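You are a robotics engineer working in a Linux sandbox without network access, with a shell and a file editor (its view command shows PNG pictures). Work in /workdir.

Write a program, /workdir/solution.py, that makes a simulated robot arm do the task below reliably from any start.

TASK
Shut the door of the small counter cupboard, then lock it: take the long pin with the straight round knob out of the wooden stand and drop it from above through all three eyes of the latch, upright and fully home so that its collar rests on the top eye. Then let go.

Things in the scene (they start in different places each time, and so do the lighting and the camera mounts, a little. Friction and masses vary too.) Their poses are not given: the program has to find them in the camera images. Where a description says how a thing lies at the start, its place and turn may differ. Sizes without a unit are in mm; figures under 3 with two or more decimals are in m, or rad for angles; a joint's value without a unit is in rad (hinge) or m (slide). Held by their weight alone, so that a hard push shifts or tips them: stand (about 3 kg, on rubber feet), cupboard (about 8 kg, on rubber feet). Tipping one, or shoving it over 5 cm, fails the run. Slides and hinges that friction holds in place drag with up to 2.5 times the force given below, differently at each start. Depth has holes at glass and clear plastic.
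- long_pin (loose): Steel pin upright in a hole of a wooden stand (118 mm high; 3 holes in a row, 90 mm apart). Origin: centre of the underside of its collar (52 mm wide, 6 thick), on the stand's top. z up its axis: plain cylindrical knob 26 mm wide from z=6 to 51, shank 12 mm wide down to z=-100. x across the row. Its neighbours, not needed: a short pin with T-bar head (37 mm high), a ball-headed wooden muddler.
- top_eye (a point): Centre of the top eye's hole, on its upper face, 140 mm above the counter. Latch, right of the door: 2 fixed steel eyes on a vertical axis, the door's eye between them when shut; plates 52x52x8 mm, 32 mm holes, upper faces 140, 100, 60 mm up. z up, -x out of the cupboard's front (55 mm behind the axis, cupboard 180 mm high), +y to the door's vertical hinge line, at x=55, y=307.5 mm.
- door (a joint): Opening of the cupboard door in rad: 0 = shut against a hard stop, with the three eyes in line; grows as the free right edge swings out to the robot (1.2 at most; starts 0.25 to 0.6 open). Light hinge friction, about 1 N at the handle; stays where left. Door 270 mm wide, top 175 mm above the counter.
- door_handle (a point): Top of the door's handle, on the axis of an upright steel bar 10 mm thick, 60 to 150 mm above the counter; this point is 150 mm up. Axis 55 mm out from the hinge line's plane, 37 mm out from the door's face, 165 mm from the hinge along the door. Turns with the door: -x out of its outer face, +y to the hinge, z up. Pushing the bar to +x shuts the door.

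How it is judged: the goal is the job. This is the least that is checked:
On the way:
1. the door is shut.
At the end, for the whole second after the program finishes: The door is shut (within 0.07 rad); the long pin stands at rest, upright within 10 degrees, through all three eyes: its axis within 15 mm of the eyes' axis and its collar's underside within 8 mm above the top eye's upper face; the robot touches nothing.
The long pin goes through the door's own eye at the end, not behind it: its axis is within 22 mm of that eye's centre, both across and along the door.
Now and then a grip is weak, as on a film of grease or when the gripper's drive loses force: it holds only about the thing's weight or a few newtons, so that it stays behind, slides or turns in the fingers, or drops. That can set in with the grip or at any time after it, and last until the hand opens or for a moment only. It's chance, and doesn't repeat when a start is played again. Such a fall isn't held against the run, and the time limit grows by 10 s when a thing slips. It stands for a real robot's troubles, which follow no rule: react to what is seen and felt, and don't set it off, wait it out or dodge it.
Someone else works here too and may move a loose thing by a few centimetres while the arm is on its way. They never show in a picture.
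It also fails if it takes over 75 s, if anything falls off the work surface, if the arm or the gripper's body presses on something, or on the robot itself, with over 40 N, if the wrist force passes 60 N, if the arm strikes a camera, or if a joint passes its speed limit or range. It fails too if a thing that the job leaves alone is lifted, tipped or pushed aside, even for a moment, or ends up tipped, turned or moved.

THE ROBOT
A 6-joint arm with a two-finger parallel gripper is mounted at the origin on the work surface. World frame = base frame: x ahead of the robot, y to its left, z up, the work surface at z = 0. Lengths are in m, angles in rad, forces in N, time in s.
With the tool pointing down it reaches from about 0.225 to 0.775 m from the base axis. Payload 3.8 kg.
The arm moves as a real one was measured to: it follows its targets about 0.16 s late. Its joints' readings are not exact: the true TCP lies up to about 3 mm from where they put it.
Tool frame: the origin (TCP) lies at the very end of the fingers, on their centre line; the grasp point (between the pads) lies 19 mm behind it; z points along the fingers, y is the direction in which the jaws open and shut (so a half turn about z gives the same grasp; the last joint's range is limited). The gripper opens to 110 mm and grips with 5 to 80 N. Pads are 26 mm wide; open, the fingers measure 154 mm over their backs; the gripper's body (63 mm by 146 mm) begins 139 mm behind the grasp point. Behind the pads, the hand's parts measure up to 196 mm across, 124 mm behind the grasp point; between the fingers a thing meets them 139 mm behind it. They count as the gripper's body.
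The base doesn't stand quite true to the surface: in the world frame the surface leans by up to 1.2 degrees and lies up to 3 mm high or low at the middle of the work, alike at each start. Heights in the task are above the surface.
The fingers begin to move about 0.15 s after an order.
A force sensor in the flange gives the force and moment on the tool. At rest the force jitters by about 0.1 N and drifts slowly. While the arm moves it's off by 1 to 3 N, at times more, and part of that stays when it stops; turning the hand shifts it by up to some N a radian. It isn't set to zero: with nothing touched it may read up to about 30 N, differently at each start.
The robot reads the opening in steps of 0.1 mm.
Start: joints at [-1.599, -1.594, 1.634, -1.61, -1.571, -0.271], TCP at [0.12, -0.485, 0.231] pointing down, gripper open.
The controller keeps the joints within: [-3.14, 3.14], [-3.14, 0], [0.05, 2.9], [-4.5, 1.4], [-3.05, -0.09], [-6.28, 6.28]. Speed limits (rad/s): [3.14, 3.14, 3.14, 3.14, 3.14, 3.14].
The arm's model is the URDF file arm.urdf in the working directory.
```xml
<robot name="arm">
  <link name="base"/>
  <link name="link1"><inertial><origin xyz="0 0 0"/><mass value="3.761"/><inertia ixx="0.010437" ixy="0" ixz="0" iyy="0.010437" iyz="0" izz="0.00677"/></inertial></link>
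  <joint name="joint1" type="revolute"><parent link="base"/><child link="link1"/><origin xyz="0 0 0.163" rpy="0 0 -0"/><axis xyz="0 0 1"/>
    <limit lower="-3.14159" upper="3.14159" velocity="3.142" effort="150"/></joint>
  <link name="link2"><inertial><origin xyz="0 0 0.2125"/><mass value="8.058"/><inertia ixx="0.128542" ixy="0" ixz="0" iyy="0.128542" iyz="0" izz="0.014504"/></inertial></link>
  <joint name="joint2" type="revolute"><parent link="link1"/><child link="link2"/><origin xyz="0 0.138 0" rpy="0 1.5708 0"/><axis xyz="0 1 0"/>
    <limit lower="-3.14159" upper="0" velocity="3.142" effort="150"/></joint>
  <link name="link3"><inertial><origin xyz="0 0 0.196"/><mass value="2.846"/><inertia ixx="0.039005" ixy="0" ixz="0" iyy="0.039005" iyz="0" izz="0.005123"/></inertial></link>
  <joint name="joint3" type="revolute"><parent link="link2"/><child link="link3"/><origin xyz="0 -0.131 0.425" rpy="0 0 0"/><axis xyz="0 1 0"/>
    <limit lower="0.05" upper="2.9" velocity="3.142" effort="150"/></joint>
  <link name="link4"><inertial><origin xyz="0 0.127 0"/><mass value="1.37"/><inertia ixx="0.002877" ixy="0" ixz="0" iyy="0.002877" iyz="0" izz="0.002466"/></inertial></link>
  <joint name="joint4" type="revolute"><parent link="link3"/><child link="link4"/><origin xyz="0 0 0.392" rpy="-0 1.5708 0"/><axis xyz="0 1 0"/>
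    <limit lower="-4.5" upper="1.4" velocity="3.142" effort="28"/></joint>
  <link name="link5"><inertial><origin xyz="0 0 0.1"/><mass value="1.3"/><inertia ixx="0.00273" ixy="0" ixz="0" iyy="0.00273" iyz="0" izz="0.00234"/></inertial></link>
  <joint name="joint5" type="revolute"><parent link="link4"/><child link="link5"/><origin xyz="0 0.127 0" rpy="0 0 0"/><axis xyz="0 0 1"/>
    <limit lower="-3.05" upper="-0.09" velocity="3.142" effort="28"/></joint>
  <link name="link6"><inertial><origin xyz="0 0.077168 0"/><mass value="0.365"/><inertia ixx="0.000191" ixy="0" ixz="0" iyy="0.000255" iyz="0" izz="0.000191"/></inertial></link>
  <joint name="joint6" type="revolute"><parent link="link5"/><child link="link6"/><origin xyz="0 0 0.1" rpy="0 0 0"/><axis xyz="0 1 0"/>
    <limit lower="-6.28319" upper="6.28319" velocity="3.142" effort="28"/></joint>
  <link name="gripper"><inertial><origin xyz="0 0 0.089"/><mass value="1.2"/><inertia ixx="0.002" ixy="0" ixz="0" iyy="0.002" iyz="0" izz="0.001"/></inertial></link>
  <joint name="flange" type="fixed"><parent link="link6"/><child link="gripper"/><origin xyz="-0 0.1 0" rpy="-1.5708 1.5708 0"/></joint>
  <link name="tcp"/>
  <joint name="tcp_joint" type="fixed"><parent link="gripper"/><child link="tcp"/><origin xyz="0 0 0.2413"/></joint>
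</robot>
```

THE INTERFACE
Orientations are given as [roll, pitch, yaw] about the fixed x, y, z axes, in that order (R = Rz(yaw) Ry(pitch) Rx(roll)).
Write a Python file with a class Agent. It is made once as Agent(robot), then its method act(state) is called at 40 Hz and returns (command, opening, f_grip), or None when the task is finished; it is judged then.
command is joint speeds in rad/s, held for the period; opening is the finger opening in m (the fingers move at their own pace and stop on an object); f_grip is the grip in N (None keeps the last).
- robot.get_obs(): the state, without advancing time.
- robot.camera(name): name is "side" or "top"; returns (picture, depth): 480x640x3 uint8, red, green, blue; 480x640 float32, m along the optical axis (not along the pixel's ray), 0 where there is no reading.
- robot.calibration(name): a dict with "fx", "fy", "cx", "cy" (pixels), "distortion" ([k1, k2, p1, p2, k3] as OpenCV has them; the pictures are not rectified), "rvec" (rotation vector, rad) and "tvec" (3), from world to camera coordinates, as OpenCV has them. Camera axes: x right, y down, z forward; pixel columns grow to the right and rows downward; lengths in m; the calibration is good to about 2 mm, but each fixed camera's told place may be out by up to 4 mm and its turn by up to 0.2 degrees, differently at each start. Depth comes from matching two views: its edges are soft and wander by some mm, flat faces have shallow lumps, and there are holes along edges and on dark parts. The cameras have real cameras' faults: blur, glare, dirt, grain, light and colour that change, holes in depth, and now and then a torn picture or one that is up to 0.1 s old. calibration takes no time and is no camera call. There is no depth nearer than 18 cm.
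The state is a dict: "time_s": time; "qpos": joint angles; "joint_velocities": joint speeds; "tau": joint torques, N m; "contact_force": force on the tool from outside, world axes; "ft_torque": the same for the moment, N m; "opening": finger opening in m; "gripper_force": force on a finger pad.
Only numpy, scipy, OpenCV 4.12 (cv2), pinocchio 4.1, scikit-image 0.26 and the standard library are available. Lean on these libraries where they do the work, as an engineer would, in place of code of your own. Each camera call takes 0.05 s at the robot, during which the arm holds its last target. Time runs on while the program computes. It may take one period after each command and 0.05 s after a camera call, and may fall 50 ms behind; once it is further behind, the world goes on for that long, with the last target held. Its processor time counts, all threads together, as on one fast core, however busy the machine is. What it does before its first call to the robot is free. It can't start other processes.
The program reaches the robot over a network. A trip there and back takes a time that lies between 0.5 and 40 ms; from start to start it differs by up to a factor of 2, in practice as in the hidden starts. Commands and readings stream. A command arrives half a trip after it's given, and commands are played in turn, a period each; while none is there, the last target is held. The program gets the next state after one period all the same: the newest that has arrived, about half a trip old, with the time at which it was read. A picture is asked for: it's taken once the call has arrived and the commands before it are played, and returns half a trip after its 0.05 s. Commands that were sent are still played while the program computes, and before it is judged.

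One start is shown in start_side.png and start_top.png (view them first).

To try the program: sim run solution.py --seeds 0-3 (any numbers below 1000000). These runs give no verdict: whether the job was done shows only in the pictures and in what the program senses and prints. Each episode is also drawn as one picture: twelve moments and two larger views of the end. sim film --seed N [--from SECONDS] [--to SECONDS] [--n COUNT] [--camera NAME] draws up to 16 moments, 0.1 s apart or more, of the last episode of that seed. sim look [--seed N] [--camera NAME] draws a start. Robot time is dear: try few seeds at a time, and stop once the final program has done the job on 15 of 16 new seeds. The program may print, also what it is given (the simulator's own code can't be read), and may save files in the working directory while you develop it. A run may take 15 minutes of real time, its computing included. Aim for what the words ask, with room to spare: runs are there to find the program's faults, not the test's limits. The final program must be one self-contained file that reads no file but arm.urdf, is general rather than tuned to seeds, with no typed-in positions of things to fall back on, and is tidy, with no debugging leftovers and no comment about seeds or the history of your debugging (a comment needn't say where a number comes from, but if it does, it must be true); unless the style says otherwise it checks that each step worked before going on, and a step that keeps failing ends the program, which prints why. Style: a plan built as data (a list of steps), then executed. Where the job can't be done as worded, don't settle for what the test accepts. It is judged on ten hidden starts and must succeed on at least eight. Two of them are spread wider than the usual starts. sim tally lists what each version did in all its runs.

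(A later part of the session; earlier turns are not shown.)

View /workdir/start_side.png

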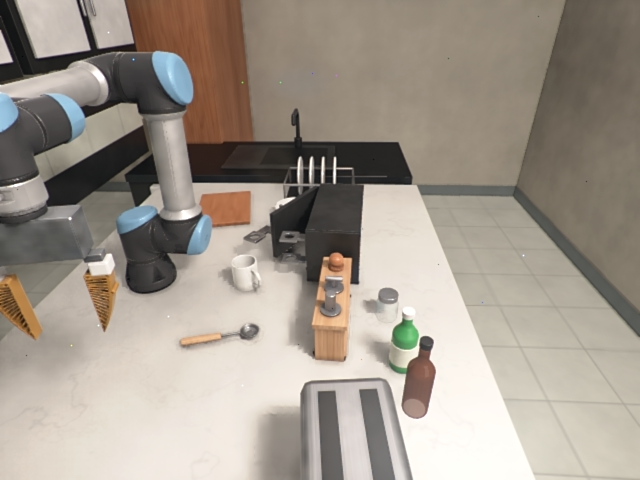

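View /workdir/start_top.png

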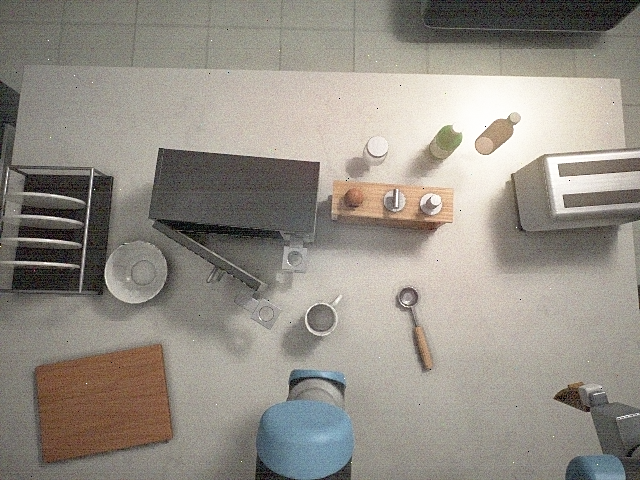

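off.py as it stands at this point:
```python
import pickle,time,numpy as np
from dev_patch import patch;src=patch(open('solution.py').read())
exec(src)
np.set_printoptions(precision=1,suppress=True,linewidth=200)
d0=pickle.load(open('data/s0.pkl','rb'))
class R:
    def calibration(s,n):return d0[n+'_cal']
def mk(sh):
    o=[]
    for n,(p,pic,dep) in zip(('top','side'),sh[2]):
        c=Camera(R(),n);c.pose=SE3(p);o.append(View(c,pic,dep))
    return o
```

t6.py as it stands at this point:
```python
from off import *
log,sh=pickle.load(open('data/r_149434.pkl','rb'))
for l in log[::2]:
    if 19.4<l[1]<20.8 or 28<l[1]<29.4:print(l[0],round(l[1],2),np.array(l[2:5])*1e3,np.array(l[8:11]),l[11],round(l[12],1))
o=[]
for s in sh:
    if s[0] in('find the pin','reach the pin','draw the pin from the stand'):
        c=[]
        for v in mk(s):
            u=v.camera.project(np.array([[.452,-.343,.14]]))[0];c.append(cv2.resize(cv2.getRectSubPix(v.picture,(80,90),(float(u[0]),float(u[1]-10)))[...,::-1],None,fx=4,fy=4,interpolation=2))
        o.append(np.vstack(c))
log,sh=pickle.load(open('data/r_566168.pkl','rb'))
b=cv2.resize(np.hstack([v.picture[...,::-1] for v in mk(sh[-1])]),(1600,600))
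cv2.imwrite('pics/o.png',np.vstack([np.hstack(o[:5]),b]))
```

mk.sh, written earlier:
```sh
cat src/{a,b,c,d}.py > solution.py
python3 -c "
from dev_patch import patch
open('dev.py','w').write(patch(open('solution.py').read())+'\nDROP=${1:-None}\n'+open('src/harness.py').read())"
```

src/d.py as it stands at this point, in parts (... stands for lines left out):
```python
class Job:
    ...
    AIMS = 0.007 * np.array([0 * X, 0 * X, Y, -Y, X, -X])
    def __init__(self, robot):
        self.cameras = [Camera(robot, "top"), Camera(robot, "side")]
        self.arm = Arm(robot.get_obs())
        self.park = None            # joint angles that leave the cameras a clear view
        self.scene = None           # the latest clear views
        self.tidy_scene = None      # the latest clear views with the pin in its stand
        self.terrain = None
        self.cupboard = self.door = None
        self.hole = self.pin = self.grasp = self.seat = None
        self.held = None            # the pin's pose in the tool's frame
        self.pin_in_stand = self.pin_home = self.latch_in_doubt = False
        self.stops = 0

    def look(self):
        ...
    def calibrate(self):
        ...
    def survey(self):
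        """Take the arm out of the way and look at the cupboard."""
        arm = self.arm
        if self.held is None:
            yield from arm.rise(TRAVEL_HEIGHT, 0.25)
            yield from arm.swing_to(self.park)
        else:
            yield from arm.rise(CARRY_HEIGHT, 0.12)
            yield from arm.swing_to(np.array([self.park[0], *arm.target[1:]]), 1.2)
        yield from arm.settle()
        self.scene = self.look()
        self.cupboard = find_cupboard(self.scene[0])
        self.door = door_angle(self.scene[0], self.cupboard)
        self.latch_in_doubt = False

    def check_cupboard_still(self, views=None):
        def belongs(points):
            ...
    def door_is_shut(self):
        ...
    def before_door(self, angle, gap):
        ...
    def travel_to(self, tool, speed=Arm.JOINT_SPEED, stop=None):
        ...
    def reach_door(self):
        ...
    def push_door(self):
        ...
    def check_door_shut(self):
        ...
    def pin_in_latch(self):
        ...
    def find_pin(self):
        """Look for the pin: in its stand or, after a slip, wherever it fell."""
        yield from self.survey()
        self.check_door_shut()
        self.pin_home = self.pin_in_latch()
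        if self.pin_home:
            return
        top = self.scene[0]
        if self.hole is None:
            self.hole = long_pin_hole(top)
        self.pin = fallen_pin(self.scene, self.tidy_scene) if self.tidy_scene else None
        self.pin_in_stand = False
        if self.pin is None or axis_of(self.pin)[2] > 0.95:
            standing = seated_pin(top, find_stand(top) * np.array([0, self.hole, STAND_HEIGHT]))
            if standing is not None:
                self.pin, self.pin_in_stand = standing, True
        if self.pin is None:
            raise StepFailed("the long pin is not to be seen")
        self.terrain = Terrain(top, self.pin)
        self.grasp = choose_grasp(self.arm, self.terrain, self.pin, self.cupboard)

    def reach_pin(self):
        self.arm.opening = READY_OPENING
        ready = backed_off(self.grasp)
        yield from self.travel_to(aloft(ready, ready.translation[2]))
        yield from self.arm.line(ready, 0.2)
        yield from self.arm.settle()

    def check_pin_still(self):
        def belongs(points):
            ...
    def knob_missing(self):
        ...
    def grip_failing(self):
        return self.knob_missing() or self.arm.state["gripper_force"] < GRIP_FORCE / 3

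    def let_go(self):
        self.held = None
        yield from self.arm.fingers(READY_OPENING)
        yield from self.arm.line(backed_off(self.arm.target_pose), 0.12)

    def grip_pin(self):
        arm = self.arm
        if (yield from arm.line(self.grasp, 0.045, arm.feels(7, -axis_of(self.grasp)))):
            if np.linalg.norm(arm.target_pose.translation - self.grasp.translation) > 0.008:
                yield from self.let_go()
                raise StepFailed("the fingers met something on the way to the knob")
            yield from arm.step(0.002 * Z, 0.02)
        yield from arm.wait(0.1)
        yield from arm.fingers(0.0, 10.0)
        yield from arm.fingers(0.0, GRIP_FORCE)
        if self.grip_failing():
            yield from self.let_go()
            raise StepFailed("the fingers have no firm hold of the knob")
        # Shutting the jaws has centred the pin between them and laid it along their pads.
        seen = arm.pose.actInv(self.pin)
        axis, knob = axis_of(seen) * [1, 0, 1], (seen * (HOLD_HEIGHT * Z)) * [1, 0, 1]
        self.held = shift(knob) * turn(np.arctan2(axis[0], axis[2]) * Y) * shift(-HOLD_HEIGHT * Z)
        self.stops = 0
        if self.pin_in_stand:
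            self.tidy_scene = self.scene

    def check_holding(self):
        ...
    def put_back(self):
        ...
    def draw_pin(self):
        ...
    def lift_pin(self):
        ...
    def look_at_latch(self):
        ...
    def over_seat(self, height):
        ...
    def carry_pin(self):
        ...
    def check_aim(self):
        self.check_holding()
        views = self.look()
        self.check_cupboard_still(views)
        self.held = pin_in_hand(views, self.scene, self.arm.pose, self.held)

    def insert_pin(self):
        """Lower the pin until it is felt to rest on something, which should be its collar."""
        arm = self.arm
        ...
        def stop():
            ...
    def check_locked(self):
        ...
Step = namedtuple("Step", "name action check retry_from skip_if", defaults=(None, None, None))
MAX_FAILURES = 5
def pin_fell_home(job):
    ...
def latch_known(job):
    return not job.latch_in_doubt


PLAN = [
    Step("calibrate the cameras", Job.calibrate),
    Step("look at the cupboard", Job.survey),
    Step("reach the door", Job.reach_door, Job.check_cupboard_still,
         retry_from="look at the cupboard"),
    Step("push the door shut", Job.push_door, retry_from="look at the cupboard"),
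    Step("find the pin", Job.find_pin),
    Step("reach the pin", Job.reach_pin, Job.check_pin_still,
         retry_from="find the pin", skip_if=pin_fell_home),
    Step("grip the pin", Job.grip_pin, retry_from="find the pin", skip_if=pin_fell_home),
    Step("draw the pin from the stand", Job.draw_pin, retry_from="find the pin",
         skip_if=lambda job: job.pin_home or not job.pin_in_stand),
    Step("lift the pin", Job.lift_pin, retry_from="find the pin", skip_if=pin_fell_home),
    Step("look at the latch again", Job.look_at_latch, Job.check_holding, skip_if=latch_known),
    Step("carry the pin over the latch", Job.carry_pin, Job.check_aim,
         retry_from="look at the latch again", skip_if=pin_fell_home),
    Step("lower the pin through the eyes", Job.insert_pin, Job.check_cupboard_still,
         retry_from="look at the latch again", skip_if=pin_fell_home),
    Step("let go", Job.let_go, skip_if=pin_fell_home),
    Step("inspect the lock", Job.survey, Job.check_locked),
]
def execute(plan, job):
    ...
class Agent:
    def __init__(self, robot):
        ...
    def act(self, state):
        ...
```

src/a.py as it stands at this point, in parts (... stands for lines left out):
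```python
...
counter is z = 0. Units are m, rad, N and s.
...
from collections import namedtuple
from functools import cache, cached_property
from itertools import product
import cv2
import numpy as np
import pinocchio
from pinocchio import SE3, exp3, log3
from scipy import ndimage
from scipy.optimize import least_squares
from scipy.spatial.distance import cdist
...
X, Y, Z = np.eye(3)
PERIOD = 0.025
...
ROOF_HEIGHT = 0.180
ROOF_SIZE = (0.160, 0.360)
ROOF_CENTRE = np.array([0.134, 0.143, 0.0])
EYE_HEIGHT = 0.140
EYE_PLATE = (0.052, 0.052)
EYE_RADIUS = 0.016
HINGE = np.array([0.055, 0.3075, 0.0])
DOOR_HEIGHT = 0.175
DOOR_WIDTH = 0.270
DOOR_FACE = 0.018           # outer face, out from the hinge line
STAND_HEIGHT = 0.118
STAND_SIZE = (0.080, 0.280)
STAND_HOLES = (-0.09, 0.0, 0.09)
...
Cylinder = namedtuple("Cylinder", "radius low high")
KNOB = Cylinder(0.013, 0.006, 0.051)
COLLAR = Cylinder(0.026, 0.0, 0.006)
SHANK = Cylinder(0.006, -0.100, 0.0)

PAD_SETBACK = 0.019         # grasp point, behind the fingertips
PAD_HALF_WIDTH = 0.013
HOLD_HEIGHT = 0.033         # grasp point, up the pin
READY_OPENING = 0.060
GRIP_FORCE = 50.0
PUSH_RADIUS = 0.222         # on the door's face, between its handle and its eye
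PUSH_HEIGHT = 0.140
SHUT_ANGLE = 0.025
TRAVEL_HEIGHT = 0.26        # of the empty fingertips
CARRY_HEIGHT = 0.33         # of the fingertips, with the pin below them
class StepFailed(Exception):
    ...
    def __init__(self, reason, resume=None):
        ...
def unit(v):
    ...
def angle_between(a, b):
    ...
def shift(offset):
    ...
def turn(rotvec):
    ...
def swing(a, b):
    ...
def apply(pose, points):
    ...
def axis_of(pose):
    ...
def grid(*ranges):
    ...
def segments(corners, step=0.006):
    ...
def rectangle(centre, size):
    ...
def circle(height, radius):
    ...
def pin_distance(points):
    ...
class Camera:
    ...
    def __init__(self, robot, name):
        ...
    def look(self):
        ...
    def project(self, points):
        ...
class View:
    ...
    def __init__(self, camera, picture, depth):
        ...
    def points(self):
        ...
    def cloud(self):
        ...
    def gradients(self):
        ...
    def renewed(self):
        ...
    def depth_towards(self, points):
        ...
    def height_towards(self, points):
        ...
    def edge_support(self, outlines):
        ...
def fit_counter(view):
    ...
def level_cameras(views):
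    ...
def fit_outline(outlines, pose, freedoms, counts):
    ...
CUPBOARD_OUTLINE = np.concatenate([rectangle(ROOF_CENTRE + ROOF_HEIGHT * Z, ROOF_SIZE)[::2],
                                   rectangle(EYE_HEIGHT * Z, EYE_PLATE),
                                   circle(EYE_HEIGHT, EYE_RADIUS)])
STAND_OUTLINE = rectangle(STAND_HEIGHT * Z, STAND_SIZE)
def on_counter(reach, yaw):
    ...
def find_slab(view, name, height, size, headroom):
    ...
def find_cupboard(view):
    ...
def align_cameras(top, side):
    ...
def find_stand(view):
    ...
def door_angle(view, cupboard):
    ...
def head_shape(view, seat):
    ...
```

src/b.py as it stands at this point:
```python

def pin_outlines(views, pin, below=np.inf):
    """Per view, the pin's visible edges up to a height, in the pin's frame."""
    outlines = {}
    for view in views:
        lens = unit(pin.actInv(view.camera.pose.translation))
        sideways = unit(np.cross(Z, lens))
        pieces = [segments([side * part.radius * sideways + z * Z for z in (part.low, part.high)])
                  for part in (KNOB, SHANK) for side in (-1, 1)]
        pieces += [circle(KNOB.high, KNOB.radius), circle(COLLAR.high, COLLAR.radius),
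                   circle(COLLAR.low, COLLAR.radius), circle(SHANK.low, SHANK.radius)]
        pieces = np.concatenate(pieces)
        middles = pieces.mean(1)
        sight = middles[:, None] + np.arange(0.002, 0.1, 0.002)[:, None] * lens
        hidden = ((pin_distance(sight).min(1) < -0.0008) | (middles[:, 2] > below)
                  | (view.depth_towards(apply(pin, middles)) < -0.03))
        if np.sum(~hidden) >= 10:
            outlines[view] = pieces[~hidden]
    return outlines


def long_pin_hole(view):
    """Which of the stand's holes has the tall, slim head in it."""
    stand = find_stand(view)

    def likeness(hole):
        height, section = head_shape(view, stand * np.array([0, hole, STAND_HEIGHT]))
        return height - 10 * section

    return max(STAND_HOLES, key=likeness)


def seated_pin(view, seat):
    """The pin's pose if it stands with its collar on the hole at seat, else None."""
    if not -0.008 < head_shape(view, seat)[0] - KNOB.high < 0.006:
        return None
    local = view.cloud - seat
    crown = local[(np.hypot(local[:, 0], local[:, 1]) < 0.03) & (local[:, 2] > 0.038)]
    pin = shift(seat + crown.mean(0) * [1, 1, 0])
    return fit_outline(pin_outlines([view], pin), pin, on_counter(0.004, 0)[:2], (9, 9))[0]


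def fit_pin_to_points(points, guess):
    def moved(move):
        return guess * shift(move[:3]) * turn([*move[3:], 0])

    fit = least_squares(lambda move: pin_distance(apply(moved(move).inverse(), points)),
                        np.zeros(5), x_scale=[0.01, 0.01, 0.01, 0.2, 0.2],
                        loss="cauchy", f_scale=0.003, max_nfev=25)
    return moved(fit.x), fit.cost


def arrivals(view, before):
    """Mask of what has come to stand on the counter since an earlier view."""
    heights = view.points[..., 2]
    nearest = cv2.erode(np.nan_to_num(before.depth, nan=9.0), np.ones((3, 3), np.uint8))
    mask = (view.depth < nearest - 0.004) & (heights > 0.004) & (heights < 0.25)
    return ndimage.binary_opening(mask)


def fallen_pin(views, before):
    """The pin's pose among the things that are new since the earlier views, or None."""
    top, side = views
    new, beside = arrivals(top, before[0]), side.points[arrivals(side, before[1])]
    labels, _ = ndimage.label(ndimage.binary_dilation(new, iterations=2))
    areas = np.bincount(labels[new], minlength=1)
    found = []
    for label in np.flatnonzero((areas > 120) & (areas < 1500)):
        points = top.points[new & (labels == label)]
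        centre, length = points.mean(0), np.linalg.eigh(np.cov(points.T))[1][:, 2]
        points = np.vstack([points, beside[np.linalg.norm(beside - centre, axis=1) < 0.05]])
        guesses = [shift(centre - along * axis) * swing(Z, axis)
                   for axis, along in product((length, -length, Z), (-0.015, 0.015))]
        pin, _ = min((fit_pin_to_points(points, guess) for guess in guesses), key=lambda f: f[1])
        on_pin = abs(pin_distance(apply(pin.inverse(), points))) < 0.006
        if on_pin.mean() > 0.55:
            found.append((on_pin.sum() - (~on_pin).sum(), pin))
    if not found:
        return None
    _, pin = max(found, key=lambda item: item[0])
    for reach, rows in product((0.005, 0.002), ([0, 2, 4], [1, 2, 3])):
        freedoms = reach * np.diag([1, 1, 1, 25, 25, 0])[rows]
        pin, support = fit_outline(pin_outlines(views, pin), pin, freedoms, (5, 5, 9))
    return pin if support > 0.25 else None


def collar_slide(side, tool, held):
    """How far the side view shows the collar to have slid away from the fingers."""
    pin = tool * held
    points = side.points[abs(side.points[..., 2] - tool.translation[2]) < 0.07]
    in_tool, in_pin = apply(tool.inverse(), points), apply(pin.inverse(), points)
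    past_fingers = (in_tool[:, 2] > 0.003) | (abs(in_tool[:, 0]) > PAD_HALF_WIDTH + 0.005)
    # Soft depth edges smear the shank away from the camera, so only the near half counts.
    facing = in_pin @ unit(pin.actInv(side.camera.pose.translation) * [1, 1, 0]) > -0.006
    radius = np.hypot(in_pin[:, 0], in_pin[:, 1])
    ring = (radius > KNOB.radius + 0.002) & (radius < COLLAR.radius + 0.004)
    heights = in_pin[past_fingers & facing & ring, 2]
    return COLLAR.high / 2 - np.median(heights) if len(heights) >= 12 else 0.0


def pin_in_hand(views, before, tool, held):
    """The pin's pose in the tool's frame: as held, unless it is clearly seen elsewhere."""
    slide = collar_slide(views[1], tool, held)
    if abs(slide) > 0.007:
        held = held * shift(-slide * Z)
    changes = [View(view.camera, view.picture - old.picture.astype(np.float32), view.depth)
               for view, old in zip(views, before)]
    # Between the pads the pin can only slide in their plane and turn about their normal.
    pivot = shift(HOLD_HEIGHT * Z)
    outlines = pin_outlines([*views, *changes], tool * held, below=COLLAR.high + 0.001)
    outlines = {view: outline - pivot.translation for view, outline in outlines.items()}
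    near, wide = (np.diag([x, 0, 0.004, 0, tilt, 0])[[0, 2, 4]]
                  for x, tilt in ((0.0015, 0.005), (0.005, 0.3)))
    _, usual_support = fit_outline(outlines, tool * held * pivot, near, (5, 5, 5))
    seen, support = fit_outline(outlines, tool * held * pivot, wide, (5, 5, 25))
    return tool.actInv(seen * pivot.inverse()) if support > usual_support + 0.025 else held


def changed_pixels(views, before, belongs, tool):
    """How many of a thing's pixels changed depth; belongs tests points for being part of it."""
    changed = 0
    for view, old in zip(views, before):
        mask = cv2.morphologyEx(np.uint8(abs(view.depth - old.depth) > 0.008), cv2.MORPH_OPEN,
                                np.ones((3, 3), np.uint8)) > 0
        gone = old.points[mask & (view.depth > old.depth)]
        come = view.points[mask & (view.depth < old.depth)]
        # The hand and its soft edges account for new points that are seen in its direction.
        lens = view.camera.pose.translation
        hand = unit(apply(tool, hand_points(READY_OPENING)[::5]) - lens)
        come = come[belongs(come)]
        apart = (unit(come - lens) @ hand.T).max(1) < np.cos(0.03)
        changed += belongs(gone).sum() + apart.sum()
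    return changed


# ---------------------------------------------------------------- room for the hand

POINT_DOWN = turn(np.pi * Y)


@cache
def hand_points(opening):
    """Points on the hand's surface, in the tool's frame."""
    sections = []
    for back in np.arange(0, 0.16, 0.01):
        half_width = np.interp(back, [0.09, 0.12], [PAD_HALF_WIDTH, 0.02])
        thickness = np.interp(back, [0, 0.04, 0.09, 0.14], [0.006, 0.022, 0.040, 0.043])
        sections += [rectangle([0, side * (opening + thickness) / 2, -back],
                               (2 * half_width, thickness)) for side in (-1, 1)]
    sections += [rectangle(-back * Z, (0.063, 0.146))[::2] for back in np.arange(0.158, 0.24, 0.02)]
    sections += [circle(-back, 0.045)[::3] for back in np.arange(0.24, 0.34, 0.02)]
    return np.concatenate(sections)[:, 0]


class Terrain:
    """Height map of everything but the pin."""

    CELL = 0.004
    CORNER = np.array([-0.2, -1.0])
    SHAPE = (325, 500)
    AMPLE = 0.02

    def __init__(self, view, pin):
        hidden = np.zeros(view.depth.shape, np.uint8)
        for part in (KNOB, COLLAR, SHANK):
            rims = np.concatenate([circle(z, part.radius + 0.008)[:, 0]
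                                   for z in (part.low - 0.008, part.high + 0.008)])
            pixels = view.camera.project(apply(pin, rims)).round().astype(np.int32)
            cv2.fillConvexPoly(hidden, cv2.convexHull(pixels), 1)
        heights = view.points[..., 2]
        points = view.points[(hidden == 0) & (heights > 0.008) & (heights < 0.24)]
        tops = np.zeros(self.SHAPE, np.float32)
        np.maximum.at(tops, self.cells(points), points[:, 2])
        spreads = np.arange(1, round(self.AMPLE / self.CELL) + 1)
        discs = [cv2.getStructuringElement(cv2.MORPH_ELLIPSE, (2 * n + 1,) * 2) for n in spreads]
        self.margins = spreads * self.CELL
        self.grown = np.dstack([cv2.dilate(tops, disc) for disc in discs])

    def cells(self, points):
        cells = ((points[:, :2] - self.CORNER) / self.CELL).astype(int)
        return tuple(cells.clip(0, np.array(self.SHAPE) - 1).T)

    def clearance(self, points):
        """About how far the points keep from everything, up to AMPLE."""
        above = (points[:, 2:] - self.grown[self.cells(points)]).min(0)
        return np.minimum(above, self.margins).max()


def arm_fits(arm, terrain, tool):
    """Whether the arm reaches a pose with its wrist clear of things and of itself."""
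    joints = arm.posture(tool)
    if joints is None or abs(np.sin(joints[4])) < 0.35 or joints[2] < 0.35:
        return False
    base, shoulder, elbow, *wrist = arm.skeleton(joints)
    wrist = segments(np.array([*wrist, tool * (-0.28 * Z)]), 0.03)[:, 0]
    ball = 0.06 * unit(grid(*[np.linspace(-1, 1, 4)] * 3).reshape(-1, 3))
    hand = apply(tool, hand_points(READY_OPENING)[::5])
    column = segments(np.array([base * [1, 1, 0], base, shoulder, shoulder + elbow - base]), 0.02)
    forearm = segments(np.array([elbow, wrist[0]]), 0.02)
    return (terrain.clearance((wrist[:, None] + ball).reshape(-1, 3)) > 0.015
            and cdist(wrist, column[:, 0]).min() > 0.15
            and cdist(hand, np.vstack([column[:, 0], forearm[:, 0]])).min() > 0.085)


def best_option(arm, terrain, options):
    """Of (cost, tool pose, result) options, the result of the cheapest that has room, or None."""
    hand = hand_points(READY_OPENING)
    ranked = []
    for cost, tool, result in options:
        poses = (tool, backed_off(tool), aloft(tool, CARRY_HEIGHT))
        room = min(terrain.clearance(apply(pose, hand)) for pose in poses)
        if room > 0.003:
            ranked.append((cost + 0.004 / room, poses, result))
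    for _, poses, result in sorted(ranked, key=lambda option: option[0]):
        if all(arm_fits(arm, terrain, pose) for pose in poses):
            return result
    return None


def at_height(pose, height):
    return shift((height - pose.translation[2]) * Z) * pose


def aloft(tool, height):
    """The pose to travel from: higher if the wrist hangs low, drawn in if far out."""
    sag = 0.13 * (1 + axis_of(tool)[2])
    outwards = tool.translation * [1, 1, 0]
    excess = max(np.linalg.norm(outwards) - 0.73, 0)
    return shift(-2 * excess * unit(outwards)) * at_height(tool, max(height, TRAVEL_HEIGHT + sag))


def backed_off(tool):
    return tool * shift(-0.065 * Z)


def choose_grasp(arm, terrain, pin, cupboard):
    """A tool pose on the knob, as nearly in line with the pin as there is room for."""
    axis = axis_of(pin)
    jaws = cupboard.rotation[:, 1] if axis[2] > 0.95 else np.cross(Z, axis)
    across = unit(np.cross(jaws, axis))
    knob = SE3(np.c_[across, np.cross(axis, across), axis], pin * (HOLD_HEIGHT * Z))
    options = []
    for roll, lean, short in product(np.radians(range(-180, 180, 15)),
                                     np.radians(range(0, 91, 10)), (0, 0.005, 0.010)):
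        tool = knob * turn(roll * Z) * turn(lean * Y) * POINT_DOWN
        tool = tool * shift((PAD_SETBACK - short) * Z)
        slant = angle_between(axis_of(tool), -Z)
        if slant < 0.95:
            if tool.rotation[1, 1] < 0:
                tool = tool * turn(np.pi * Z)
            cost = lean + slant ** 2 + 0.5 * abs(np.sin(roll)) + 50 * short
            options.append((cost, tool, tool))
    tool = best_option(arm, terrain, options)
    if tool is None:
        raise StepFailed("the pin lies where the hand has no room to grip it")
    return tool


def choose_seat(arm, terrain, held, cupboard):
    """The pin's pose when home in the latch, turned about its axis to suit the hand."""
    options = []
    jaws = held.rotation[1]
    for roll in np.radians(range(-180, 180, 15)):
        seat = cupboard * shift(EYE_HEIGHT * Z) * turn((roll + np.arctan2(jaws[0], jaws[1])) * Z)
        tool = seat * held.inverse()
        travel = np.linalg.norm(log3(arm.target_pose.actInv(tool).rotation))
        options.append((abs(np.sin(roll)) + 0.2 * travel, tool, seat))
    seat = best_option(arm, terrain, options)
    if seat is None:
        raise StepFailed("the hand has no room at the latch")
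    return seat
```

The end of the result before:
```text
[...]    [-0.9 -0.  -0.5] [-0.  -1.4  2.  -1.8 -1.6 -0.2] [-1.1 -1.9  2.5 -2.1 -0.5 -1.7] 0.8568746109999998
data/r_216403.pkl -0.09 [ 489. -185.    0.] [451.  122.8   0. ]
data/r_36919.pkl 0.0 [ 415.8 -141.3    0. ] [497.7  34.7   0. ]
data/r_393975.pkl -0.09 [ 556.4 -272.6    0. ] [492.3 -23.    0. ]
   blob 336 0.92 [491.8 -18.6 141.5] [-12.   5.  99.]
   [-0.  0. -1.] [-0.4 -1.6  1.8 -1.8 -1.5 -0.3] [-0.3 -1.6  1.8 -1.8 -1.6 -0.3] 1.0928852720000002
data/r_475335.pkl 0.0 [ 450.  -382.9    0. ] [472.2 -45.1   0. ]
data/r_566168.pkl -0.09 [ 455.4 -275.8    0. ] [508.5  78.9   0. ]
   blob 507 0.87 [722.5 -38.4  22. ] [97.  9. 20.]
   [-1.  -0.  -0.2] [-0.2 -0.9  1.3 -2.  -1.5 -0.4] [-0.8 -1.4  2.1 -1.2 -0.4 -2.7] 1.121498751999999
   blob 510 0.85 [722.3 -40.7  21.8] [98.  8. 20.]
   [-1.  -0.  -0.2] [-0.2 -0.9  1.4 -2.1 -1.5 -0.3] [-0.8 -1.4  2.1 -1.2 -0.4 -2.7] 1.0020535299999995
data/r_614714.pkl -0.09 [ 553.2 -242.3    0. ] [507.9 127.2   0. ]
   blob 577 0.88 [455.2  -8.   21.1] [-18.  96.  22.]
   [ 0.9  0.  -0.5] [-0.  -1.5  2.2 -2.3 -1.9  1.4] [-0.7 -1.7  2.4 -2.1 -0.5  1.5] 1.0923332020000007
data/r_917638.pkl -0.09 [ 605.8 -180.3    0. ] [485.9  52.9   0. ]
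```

```bash
cd /workdir; python3 - <<'E'
s=open('src/d.py').read()
s=s.replace("            yield from arm.swing_to(self.park)","            arm.opening = READY_OPENING\n            yield from arm.swing_to(self.park)")
s=s.replace("        self.arm.opening = READY_OPENING\n        ready","        ready")
open('src/d.py','w').write(s)
E
mkdir -p data/old; mv data/r_* data/old; bash mk.sh "(\"carry\",0.2,0.7)"; sim run dev.py --seeds 8-11 | grep -v 'changed [0-9]\{1,2\}$'
```

```text
seed 8: ran (32.49 s, 2.17 s of it while the program computed)
  peaks (forces smoothed over 0.04 s; joint_speed as a share of its limit): {'wrist_N': 15.64, 'joint_speed': 0.51}
  printed:
       held [-0.  0. 14.] [ 0.  0. -1.] 0.023 t 20.7
       TEST: hand opened at 23.9
    24.5 s: 'carry the pin over the latch' failed: the pin has slipped out of the fingers
       blob 602 0.8 [741.8 -36.1  21. ] [ 96.  22. -19.]
    25.7 s: 'find the pin' failed: the pin lies where the hand has no room to grip it
       blob 608 0.77 [740.7 -39.1  22. ] [ 94.  27. -19.]
    26.9 s: 'find the pin' failed: the pin lies where the hand has no room to grip it
       blob 616 0.77 [740.6 -38.6  21.1] [ 94.  27. -21.]
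    28.1 s: 'find the pin' failed: the pin lies where the hand has no room to grip it
       blob 622 0.77 [741.1 -39.   21.4] [ 95.  26. -19.]
    29.2 s: 'find the pin' failed: the pin lies where the hand has no room to grip it
       blob 620 0.77 [740.7 -39.3  21.6] [ 94.  27. -20.]
    30.4 s: 'find the pin' failed: the pin lies where the hand has no room to grip it
    Giving up: 'find the pin' has failed 5 times.
    data/r_375919.pkl
seed 9: ran (28.56 s, 0.42 s of it while the program computed)
  peaks (forces smoothed over 0.04 s; joint_speed as a share of its limit): {'wrist_N': 17.55, 'joint_speed': 0.51}
  printed:
       held [ 0.  0. 14.] [-0.  0. -1.] 0.023 t 20.5
       TEST: hand opened at 24.0
    24.3 s: 'carry the pin over the latch' failed: the pin has slipped out of the fingers
       end door 0.006 head 49.3 [ 6.7 -5.6  0. ]
    Done: the door is shut and the pin is home in the latch.
    data/r_923921.pkl
seed 10: ran (31.17 s, 1.7 s of it while the program computed)
  peaks (forces smoothed over 0.04 s; joint_speed as a share of its limit): {'wrist_N': 18.21, 'joint_speed': 0.51}
  printed:
       held [-0.  0. 14.] [ 0.  0. -1.] 0.022875 t 20.0
       TEST: hand opened at 23.0
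    23.6 s: 'carry the pin over the latch' failed: the pin has slipped out of the fingers
       blob 492 0.9 [673.8 -19.3  21.3] [-97.  11.  20.]
    24.7 s: 'find the pin' failed: the pin lies where the hand has no room to grip it
       blob 479 0.9 [673.4 -20.2  20.7] [-97.  10.  21.]
    25.8 s: 'find the pin' failed: the pin lies where the hand has no room to grip it
       blob 489 0.87 [674.3 -20.3  20.9] [-97.   9.  21.]
    26.9 s: 'find the pin' failed: the pin lies where the hand has no room to grip it
       blob 502 0.89 [673.5 -20.2  21.5] [-97.  10.  21.]
    28.1 s: 'find the pin' failed: the pin lies where the hand has no room to grip it
       blob 491 0.9 [673.1 -19.8  20.4] [-98.  10.  18.]
    29.1 s: 'find the pin' failed: the pin lies where the hand has no room to grip it
    Giving up: 'find the pin' has failed 5 times.
    data/r_20211.pkl
seed 11: ran (65.1 s, 1.58 s of it while the program computed)
  peaks (forces smoothed over 0.04 s; joint_speed as a share of its limit): {'wrist_N': 18.21, 'joint_speed': 0.51}
  printed:
    21.5 s: 'grip the pin' failed: the fingers have no firm hold of the knob
    30.6 s: 'grip the pin' failed: the fingers have no firm hold of the knob
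       held [ 0.2  0.  14.2] [-0.  0. -1.] 0.021500000000000002 t 38.5
       TEST: hand opened at 41.6
    42.2 s: 'carry the pin over the latch' failed: the pin has slipped out of the fingers
       blob 412 0.78 [488.2  -0.9 143.5] [-10.  21.  97.]
       held [ 0.  0. 14.] [-0.  0. -1.] 0.021375 t 49.7
       slide 0.4 sup 0.51 0.51 collar [-0.2 -0.   1.2] tip [ 2.2 -0.   1.2]
       seat gap 1.5 t 59.5
       end door 0.013 head 49.5 [-2.4 -1.2  0. ]
    Done: the door is shut and the pin is home in the latch.
    data/r_149588.pkl
seed 8 drawn, picture: /workdir/pics/film_27_8.png
seed 9 drawn, picture: /workdir/pics/film_27_9.png
seed 10 drawn, picture: /workdir/pics/film_27_10.png
seed 11 drawn, picture: /workdir/pics/film_27_11.png
4 run
```

```bash
cd /workdir; cat > t6.py <<'E'
from off import *
log,sh=pickle.load(open('data/r_149588.pkl','rb'))
for l in log[::3]:
    if 19.3<l[1]<20.3 or 28.4<l[1]<29.4 or 37.9<l[1]<38.6:print(l[0],round(l[1],2),np.array(l[2:5])*1e3,np.array(l[8:11]),round(l[11],4),round(l[12],1))
def crop(s,p,n=160):
    c=[]
    for v in mk(s):
        u=v.camera.project(np.array([p]))[0];c.append(cv2.resize(cv2.getRectSubPix(v.picture,(n,n),(float(u[0]),float(u[1]-10)))[...,::-1],(480,480),interpolation=2))
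    return np.vstack(c)
F=[s for s in sh if s[0]=='find the pin']
o=[crop(F[-1],[.49,0,.14],80),crop(sh[-1],[.49,0,.14],80)]
for f in('375919','20211'):o.append(crop(pickle.load(open(f'data/r_{f}.pkl','rb'))[1][-1],[.66,-.03,.03]))
cv2.imwrite('pics/o.png',np.hstack(o))
# finger profile from the start pose
s=pickle.load(open('data/p1.pkl','rb'))[1][0];v=mk(s)[1];p=apply(SE3(s[1]).inverse(),v.points.reshape(-1,3));p=p[(abs(p[:,0])<.04)&(abs(p[:,1])<.12)]
for z in np.arange(0,-.25,-.015):
    q=p[abs(p[:,2]-z)<.004]
    if len(q):print(round(z,3),np.percentile(abs(q[:,1]),[2,98])*1e3,np.percentile(q[:,0],[5,50,95])*1e3)
E
python3 t6.py
```

View /workdir/pics/o.png

```text
grip the pin 19.31 [ 597.4 -166.6  132. ] [-0.9  3.9 -3. ] 0.06 0.0
grip the pin 19.38 [ 597.4 -166.6  132. ] [-1.   4.3 -3.3] 0.06 0.0
grip the pin 19.46 [ 597.4 -166.6  132. ] [-0.8  4.4 -3. ] 0.057 0.0
grip the pin 19.53 [ 597.4 -166.5  132. ] [-0.8  4.5 -2.1] 0.034 0.2
grip the pin 19.61 [ 597.4 -166.5  132. ] [-0.6  4.2 -2.7] 0.0241 10.0
grip the pin 19.68 [ 597.4 -166.5  132. ] [-0.5  4.2 -3. ] 0.0241 10.0
grip the pin 19.76 [ 597.4 -166.5  132. ] [-0.7  4.5 -3. ] 0.0219 51.0
grip the pin 19.83 [ 597.4 -166.5  132. ] [-0.8  4.4 -3. ] 0.0243 8.8
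grip the pin 19.91 [ 597.4 -166.5  132. ] [-0.4  4.2 -2.9] 0.0244 7.9
grip the pin 19.98 [ 597.4 -166.5  132. ] [-0.5  4.1 -2.9] 0.0244 7.8
grip the pin 20.06 [ 597.4 -166.5  132. ] [-0.5  4.3 -3.1] 0.0244 7.8
grip the pin 20.13 [ 597.4 -166.5  132. ] [-0.4  4.1 -2.9] 0.0244 7.8
grip the pin 20.21 [ 597.4 -166.5  132. ] [-0.6  4.  -2.9] 0.0244 7.8
grip the pin 20.28 [ 597.4 -166.6  132. ] [-1.1  3.7 -2.6] 0.0335 0.0
grip the pin 28.43 [ 596.4 -173.8  132.1] [-1.8  4.4 -2.4] 0.06 0.0
grip the pin 28.5 [ 596.4 -173.8  132. ] [-1.7  4.5 -2.1] 0.06 0.0
grip the pin 28.57 [ 596.4 -173.8  132. ] [-1.9  4.7 -2. ] 0.06 0.0
grip the pin 28.65 [ 596.4 -173.8  132. ] [-1.9  4.7 -2.2] 0.0509 0.0
grip the pin 28.73 [ 597.  -172.3  132.3] [ 1.5 25.1 13.5] 0.027 10.3
grip the pin 28.8 [ 596.8 -173.   132.3] [-0.6  7.8  0.3] 0.0241 10.0
grip the pin 28.88 [ 596.8 -173.1  132.3] [-0.1  9.   1.1] 0.0241 10.0
grip the pin 28.95 [ 596.8 -173.   132.3] [-0.4  9.6  1.3] 0.0215 50.0
grip the pin 29.02 [ 596.7 -173.   132.2] [-0.3  8.5 -0.9] 0.0235 16.5
grip the pin 29.1 [ 596.6 -173.1  132.1] [-0.4  8.2 -1.8] 0.0239 12.7
grip the pin 29.18 [ 596.6 -173.1  132.1] [-0.4  8.4 -1.6] 0.0239 12.5
grip the pin 29.25 [ 596.6 -173.1  132.1] [-0.4  8.6 -1.6] 0.0239 12.5
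grip the pin 29.32 [ 596.6 -173.1  132.1] [-0.5  8.5 -1.2] 0.0239 12.5
grip the pin 37.98 [ 596.6 -177.4  132.6] [-1.1 10.3  0.3] 0.0241 9.9
grip the pin 38.05 [ 596.1 -178.6  132.2] [-0.8 10.  -0. ] 0.0241 10.0
grip the pin 38.12 [ 596.2 -178.7  132.2] [-1.1 10.  -0. ] 0.0241 10.0
grip the pin 38.2 [ 596.1 -178.6  132.2] [-0.8 10.3 -0.1] 0.0215 50.0
grip the pin 38.27 [ 596.1 -178.6  132.2] [-1.  10.3 -0.3] 0.0215 50.0
grip the pin 38.35 [ 596.2 -178.6  132.2] [-0.9 10.1 -0. ] 0.0215 50.0
grip the pin 38.42 [ 596.1 -178.6  132.2] [-0.7 10.3  0.1] 0.0215 50.0
draw the pin from the stand 38.5 [ 596.1 -178.6  132.2] [-0.9 10.6 -0.1] 0.0215 50.0
draw the pin from the stand 38.58 [ 596.1 -178.6  132.2] [-0.8 10.2 -0.4] 0.0215 50.0
0.0 [35.6 82.5] [-5.7  7.8 30.9]
-0.015 [42.7 77.3] [-10.5  -5.3  22.5]
-0.03 [47.1 76. ] [-11.1  -6.5  20.5]
-0.045 [37.5 77. ] [-12.5  -7.4  16.2]
-0.06 [47.1 83.1] [-12.4  -9.4  15. ]
-0.075 [52.2 87.2] [-13.  -10.7  20.5]
-0.09 [51.2 92.5] [-13.3 -11.3  15.4]
-0.105 [47.8 93.6] [-13.9 -12.1  18.8]
-0.12 [49.  96.7] [-14.8 -13.   14.6]
-0.135 [ 7.4 99. ] [-16.7 -13.4  16. ]
-0.15 [ 5.9 93.1] [-13.2 -10.5  14.6]
-0.165 [ 1.9 73.1] [-25.6 -23.5   6.8]
-0.18 [ 1.1 73.2] [-25.9 -24.2   6. ]
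-0.195 [ 0.8 73.1] [-25.7 -24.4   3.7]
-0.21 [ 5.6 73.5] [-25.4 -24.    6.4]
-0.225 [12.5 73.3] [-25.8 -24.2  22.8]
-0.24 [17.7 31.5] [-26.  -16.7   9.1]
```

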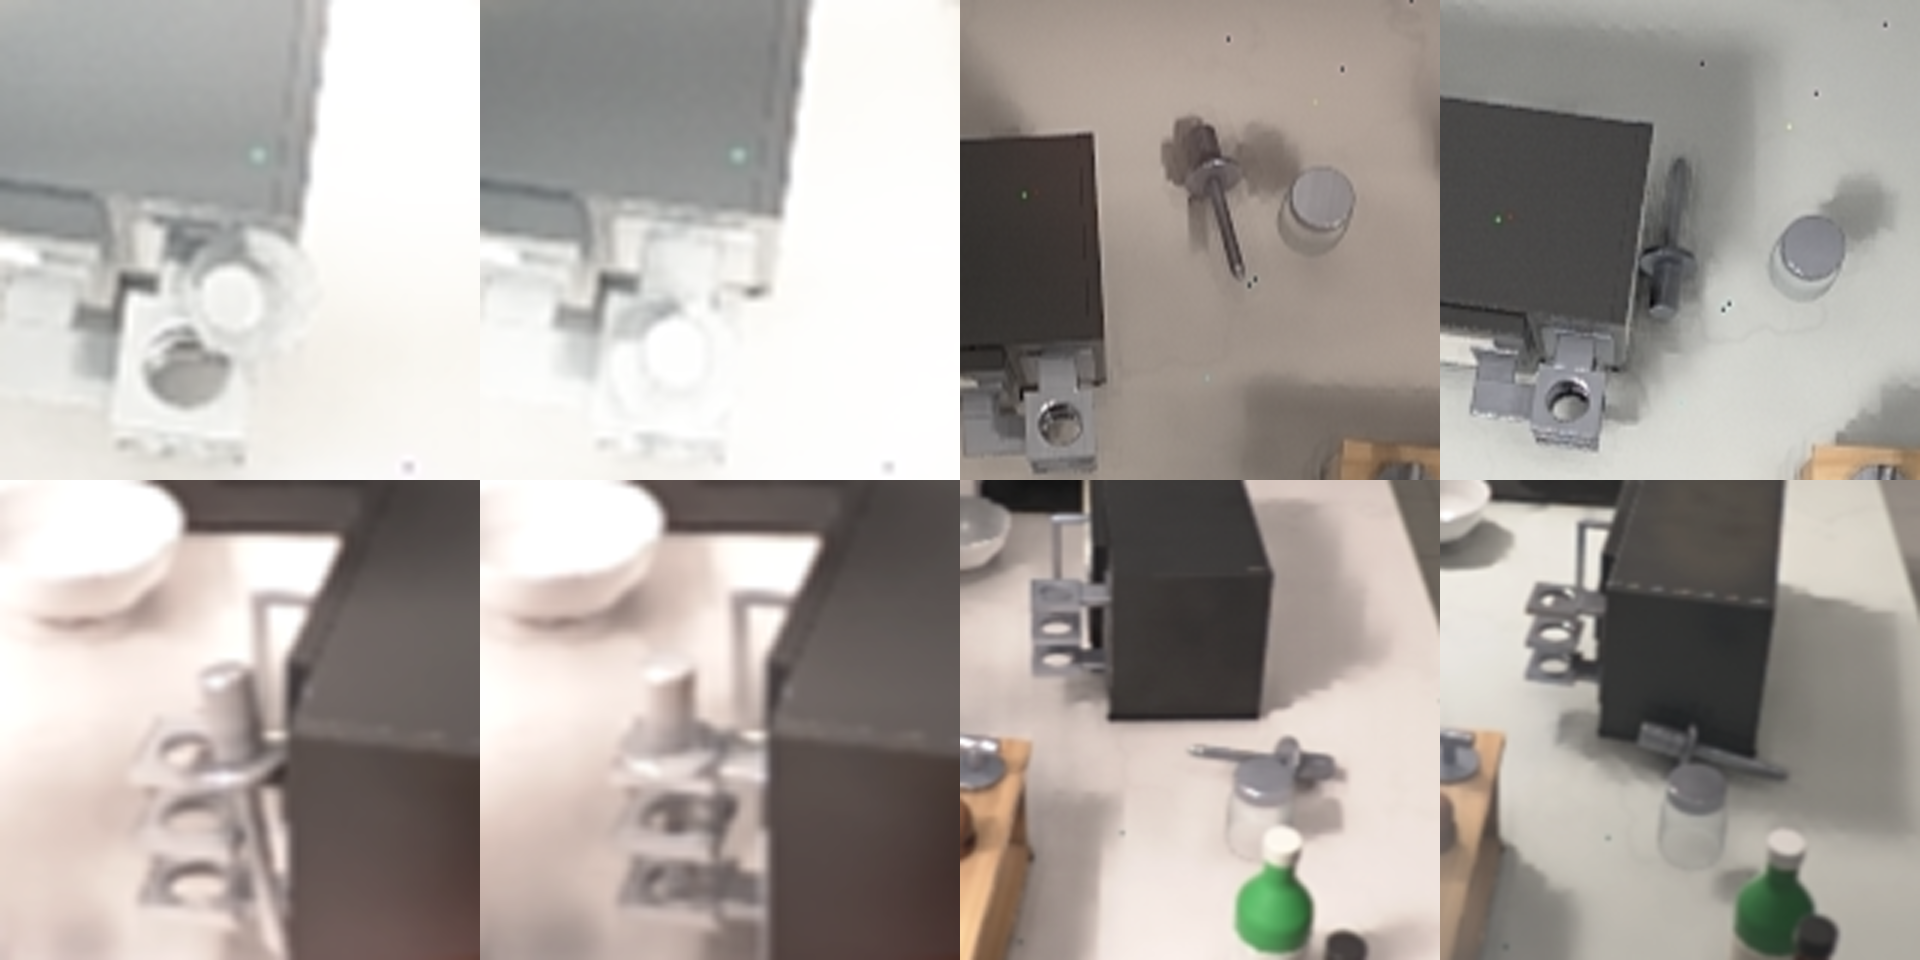

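```bash
cd /workdir; cat > t8.py <<'E'
from off import *
import glob
for f in sorted(glob.glob('data/r_*')+glob.glob('data/old/r_*'))+['data/p0.pkl','data/p1.pkl']:
    log,sh=pickle.load(open(f,'rb'))
    for s in sh:
        if s[0] in('find the pin','shut'):ref=s
        if s[0][:4] in('carr','over'):
            cup=find_cupboard(mk(ref)[0]);v=mk(s)[1];tool=SE3(s[1]);P=v.points.reshape(-1,3);p=apply(tool.inverse(),P);sg=np.sign(tool.actInv(v.camera.pose.translation)[1])
            q=p[(abs(p[:,0])<.014)&(abs(p[:,2]+.2)<.022)&(abs(p[:,1]*sg-.073)<.02)];a=(np.median(q[:,1])-sg*.073)*tool.rotation[1,1]
            c=apply(cup.inverse(),P);c=c[(abs(c[:,0]-.12)<.045)&(abs(c[:,2]-.12)<.04)&(abs(c[:,1]+.037)<.02)];b=np.median(c[:,1])+.037
            e=mk(sh[-1])[0];ce=find_cupboard(e);pe=seated_pin(e,ce*(.14*Z))
            print(f,len(q),len(c),'hand %.1f cup %.1f rel %.1f'%(a*1e3,b*1e3,(a-b)*1e3),'end',pe and ce.actInv(pe).translation*1e3,axis_of(tool)[2].round(2))
E
python3 t8.py 2>&1 | grep -v -i warn
```

```text
data/old/r_149434.pkl 249 841 hand 0.2 cup -2.0 rel 2.2 end [ -0.3   1.2 140. ] -0.34
data/old/r_216403.pkl 209 655 hand 0.9 cup 1.6 rel -0.7 end [  0.5   4.  140. ] -1.0
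data/old/r_36919.pkl 211 722 hand 3.3 cup 8.2 rel -5.0 end [ -1.2  -4.4 140. ] -1.0
data/old/r_475335.pkl 268 794 hand 1.3 cup 0.6 rel 0.6 end None -1.0
data/old/r_475335.pkl 268 784 hand 1.0 cup 0.7 rel 0.2 end None -1.0
data/old/r_475335.pkl 258 793 hand 0.7 cup 0.7 rel 0.0 end None -1.0
data/old/r_475335.pkl 266 782 hand 1.3 cup 0.8 rel 0.5 end None -1.0
data/old/r_614714.pkl 129 639 hand 0.7 cup 2.4 rel -1.7 end [ -0.5  -0.3 140. ] -0.5
data/old/r_917638.pkl 238 689 hand -2.2 cup 1.1 rel -3.3 end [  1.8  -4.9 140. ] -1.0
data/r_149588.pkl 221 739 hand 1.2 cup 5.8 rel -4.6 end [ -2.2  -1.6 140. ] -1.0
data/p0.pkl 245 750 hand -2.3 cup -3.8 rel 1.5 end [ -2.2   2.2 140. ] -1.0
data/p0.pkl 217 738 hand -1.7 cup -4.1 rel 2.4 end [ -2.2   2.2 140. ] -1.0
data/p1.pkl 220 646 hand -1.3 cup -3.7 rel 2.4 end [ -1.8   4.1 140. ] -1.0
data/p1.pkl 199 651 hand -1.4 cup -3.9 rel 2.5 end [ -1.8   4.1 140. ] -1.0
```

```bash
cd /workdir; python3 - <<'E'
def edit(f,*prs):
    s=open(f).read()
    for a,b in prs:
        assert a in s,a
        s=s.replace(a,b)
    open(f,'w').write(s)
edit('src/a.py',("HOLD_HEIGHT =","BODY_SIZE = (0.063, 0.146)\nHOLD_HEIGHT ="))
edit('src/b.py',
("def changed_pixels",'''def hand_drift(side, tool, cupboard):
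    """How far along the cupboard the hand is from where it should be, judged in one view."""
    def face_offset(pose, centre, half_size):
        local = apply(pose.inverse(), side.points.reshape(-1, 3)) - centre
        offsets = local[(abs(local) < half_size).all(1), 1]
        return np.median(offsets) if len(offsets) > 80 else np.nan

    jaws = tool.rotation[:, 1] @ cupboard.rotation[:, 1]
    if abs(jaws) < 0.9:
        return np.zeros(3)
    hand = face_offset(tool, [0, -np.sign(jaws) * BODY_SIZE[1] / 2, -0.2], [0.014, 0.02, 0.022])
    wall = face_offset(cupboard, ROOF_CENTRE + [0, -ROOF_SIZE[1] / 2, 0.12], [0.06, 0.02, 0.04])
    return np.clip(np.nan_to_num(hand * jaws - wall), -0.008, 0.008) * cupboard.rotation[:, 1]


def changed_pixels'''),
("(0.063, 0.146)","BODY_SIZE"),
('''        return np.minimum(above, self.margins).max()
''','''        return np.minimum(above, self.margins).max()

    def open_place(self):
        """The place on the counter, in easy reach ahead, that is farthest from everything."""
        room = ndimage.distance_transform_edt(self.grown[..., 0] == 0)
        places = self.CORNER + self.CELL * grid(*map(np.arange, self.SHAPE))
        reach = np.linalg.norm(places, axis=-1)
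        handy = (reach > 0.38) & (reach < 0.62) & (places[..., 0] > 0.28)
        return np.append(places[handy][room[handy].argmax()], 0)
'''),
('''as there is room for."""''','''as there is room for, or None."""'''),
('''            if tool.rotation[1, 1] < 0:
                tool = tool * turn(np.pi * Z)
''','''            tool = unwound(tool)
'''),
("def choose_grasp",'''def unwound(tool):
    """Of the two tool poses that make the same grasp, the one with its y to the left."""
    return tool if tool.rotation[1, 1] >= 0 else tool * turn(np.pi * Z)


def choose_grasp'''),
('''    tool = best_option(arm, terrain, options)
    if tool is None:
        raise StepFailed("the pin lies where the hand has no room to grip it")
    return tool
''','''    return best_option(arm, terrain, options)


def choose_pinch(arm, terrain, pin):
    """A tool pose that pinches the rim of a lying pin's collar, or None."""
    axis = axis_of(pin)
    if abs(axis[2]) > 0.7:
        return None
    across = unit(np.cross(axis, Z))
    collar = SE3(np.c_[across, axis, np.cross(across, axis)], pin * (COLLAR.high / 2 * Z))
    options = []
    for roll, nod in product(np.radians(range(-40, 41, 5)), np.radians(range(-15, 16, 5))):
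        tool = collar * turn(roll * Y) * shift((KNOB.radius + 0.002) * Z) * turn(nod * X)
        tool = unwound(tool * POINT_DOWN)
        options.append((abs(roll) + 3 * abs(nod), tool, tool))
    return best_option(arm, terrain, options)
'''))
s=open('src/d.py').read();a=s.index("    def grip_pin");b=s.index("        # Shutting the jaws")
s=s[:a]+'''    def advance(self, tool):
        """Bring the open fingers round the pin; a touch close to the goal is good enough."""
        arm = self.arm
        if (yield from arm.line(tool, 0.04, arm.feels(7, -axis_of(tool)))):
            if np.linalg.norm(arm.target_pose.translation - tool.translation) > 0.008:
                yield from self.let_go()
                raise StepFailed("the fingers met something on the way to the pin")
            yield from arm.step(0.001 * Z, 0.02)
        yield from arm.wait(0.1)

    def free_pin(self):
        """Pinch a cornered pin by its collar and lay it down in the open."""
        arm = self.arm
        yield from self.advance(self.grasp)
        yield from arm.fingers(0.0, 10.0)
        yield from arm.fingers(0.0, GRIP_FORCE)
        offset = self.terrain.open_place() + (COLLAR.radius + 0.003) * Z - self.pin.translation
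        place = shift(offset) * arm.target_pose

        def dropped():
            return arm.state["opening"] < 0.001

        lost = yield from arm.rise(TRAVEL_HEIGHT, 0.2, dropped)
        if not lost:
            yield from self.travel_to(aloft(place, TRAVEL_HEIGHT), 0.9)
            yield from arm.line(shift(0.025 * Z) * place, 0.2)
            yield from arm.line(place, 0.03, arm.feels(7, Z))
        yield from self.let_go()
        if lost:
            raise StepFailed("the collar has slipped out of the fingers")
        yield from self.find_pin()
        if self.pin_cornered:
            raise StepFailed("there is still no room to grip the knob")
        yield from self.reach_pin()

    def grip_pin(self):
        arm = self.arm
        yield from self.advance(self.grasp)
        yield from arm.fingers(0.0, 10.0)
        yield from arm.fingers(0.0, GRIP_FORCE)
        if self.knob_missing():
            yield from self.let_go()
            raise StepFailed("the knob is not between the fingers")
        if self.grip_failing():
            yield from arm.fingers(READY_OPENING)
            raise StepFailed("the grip is weak", "grip the pin")
'''+s[b:];open('src/d.py','w').write(s)
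edit('src/d.py',
("self.pin, self.cupboard)\n",'''self.pin, self.cupboard)
        if self.grasp is None:
            self.grasp, self.pin_cornered = choose_pinch(self.arm, self.terrain, self.pin), True
        if self.grasp is None:
            raise StepFailed("the pin lies where the hand cannot grip it")
'''),
("        self.pin_home = self.pin_in_latch()\n","        self.pin_in_stand = self.pin_cornered = False\n        self.pin_home = self.pin_in_latch()\n"),
("        self.pin_in_stand = False\n",""),
("self.pin_in_stand = self.pin_home = self.latch","self.pin_in_stand = self.pin_cornered = self.pin_home = self.latch"),
("job.pin_home or not job.pin_in_stand","not job.pin_in_stand"),
('''    Step("grip the pin"''','''    Step("move the pin into the open", Job.free_pin, Job.check_pin_still,
         retry_from="find the pin", skip_if=lambda job: not job.pin_cornered),
    Step("grip the pin"'''),
("self.arm.pose, self.held)\n\n    def insert","""self.arm.pose, self.held)
        # Lumps in the depth make the drift uncertain, so only part of it is corrected.
        self.seat = shift(-0.7 * hand_drift(views[1], self.arm.pose, self.cupboard)) * self.seat

    def insert"""))
E
mv data/r_* data/old; bash mk.sh "(\"carry\",0.2,0.7)"; for s in 8 10; do sim run dev.py --seeds $s | grep -v 'changed [0-9]\{1,2\}$'; done
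```

```text
seed 8: ran (65.36 s, 1.5 s of it while the program computed)
  peaks (forces smoothed over 0.04 s; joint_speed as a share of its limit): {'wrist_N': 15.65, 'joint_speed': 0.51}
  printed:
       held [-0.   0.  13.9] [ 0.  0. -1.] 0.023 t 20.9
       TEST: hand opened at 24.0
    24.6 s: 'carry the pin over the latch' failed: the pin has slipped out of the fingers
       blob 593 0.77 [705.7 -75.2  20.6] [ 97.  15. -21.]
    34.8 s: 'move the pin into the open' failed: the collar has slipped out of the fingers
       blob 604 0.77 [707.2 -74.9  20.7] [ 97.  15. -21.]
       blob 672 0.8 [348.9 167.9  19.5] [ 96.  19. -19.]
       held [33.  0. -9.] [-1.  0.  0.] 0.020625 t 61.5
    64.0 s: 'carry the pin over the latch' failed: the hand has no room at the latch
    64.0 s: 'carry the pin over the latch' failed: the hand has no room at the latch
    64.0 s: 'carry the pin over the latch' failed: the hand has no room at the latch
    64.0 s: 'carry the pin over the latch' failed: the hand has no room at the latch
    Giving up: 'carry the pin over the latch' has failed 5 times.
    data/r_557625.pkl
seed 8 drawn, picture: /workdir/pics/film_28_8.png
1 run
seed 10: ran (70.22 s, 1.34 s of it while the program computed)
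  peaks (forces smoothed over 0.04 s; joint_speed as a share of its limit): {'wrist_N': 17.45, 'joint_speed': 0.51}
  printed:
       held [ 0.  0. 14.] [-0.  0. -1.] 0.022875 t 20.4
       TEST: hand opened at 23.4
    24.0 s: 'carry the pin over the latch' failed: the pin has slipped out of the fingers
       blob 479 0.87 [670.2 -20.2  21. ] [-98.   7.  21.]
       blob 616 0.85 [417.4 240.3  20.6] [-97.   9.  22.]
       held [-25.3   0.    2.2] [ 0.77  0.   -0.64] 0.022875 t 49.1
       slide -12.1 sup 0.35 0.41 collar [ 5.  -0.   6.3] tip [ 5.4 -0.   6.9]
       seat gap 4.9 t 62.9
       end door 0.005 head 50.0 [-1.6 -1.6  0. ]
    Done: the door is shut and the pin is home in the latch.
    data/r_613771.pkl
seed 10 drawn, picture: /workdir/pics/film_29_10.png
1 run
```

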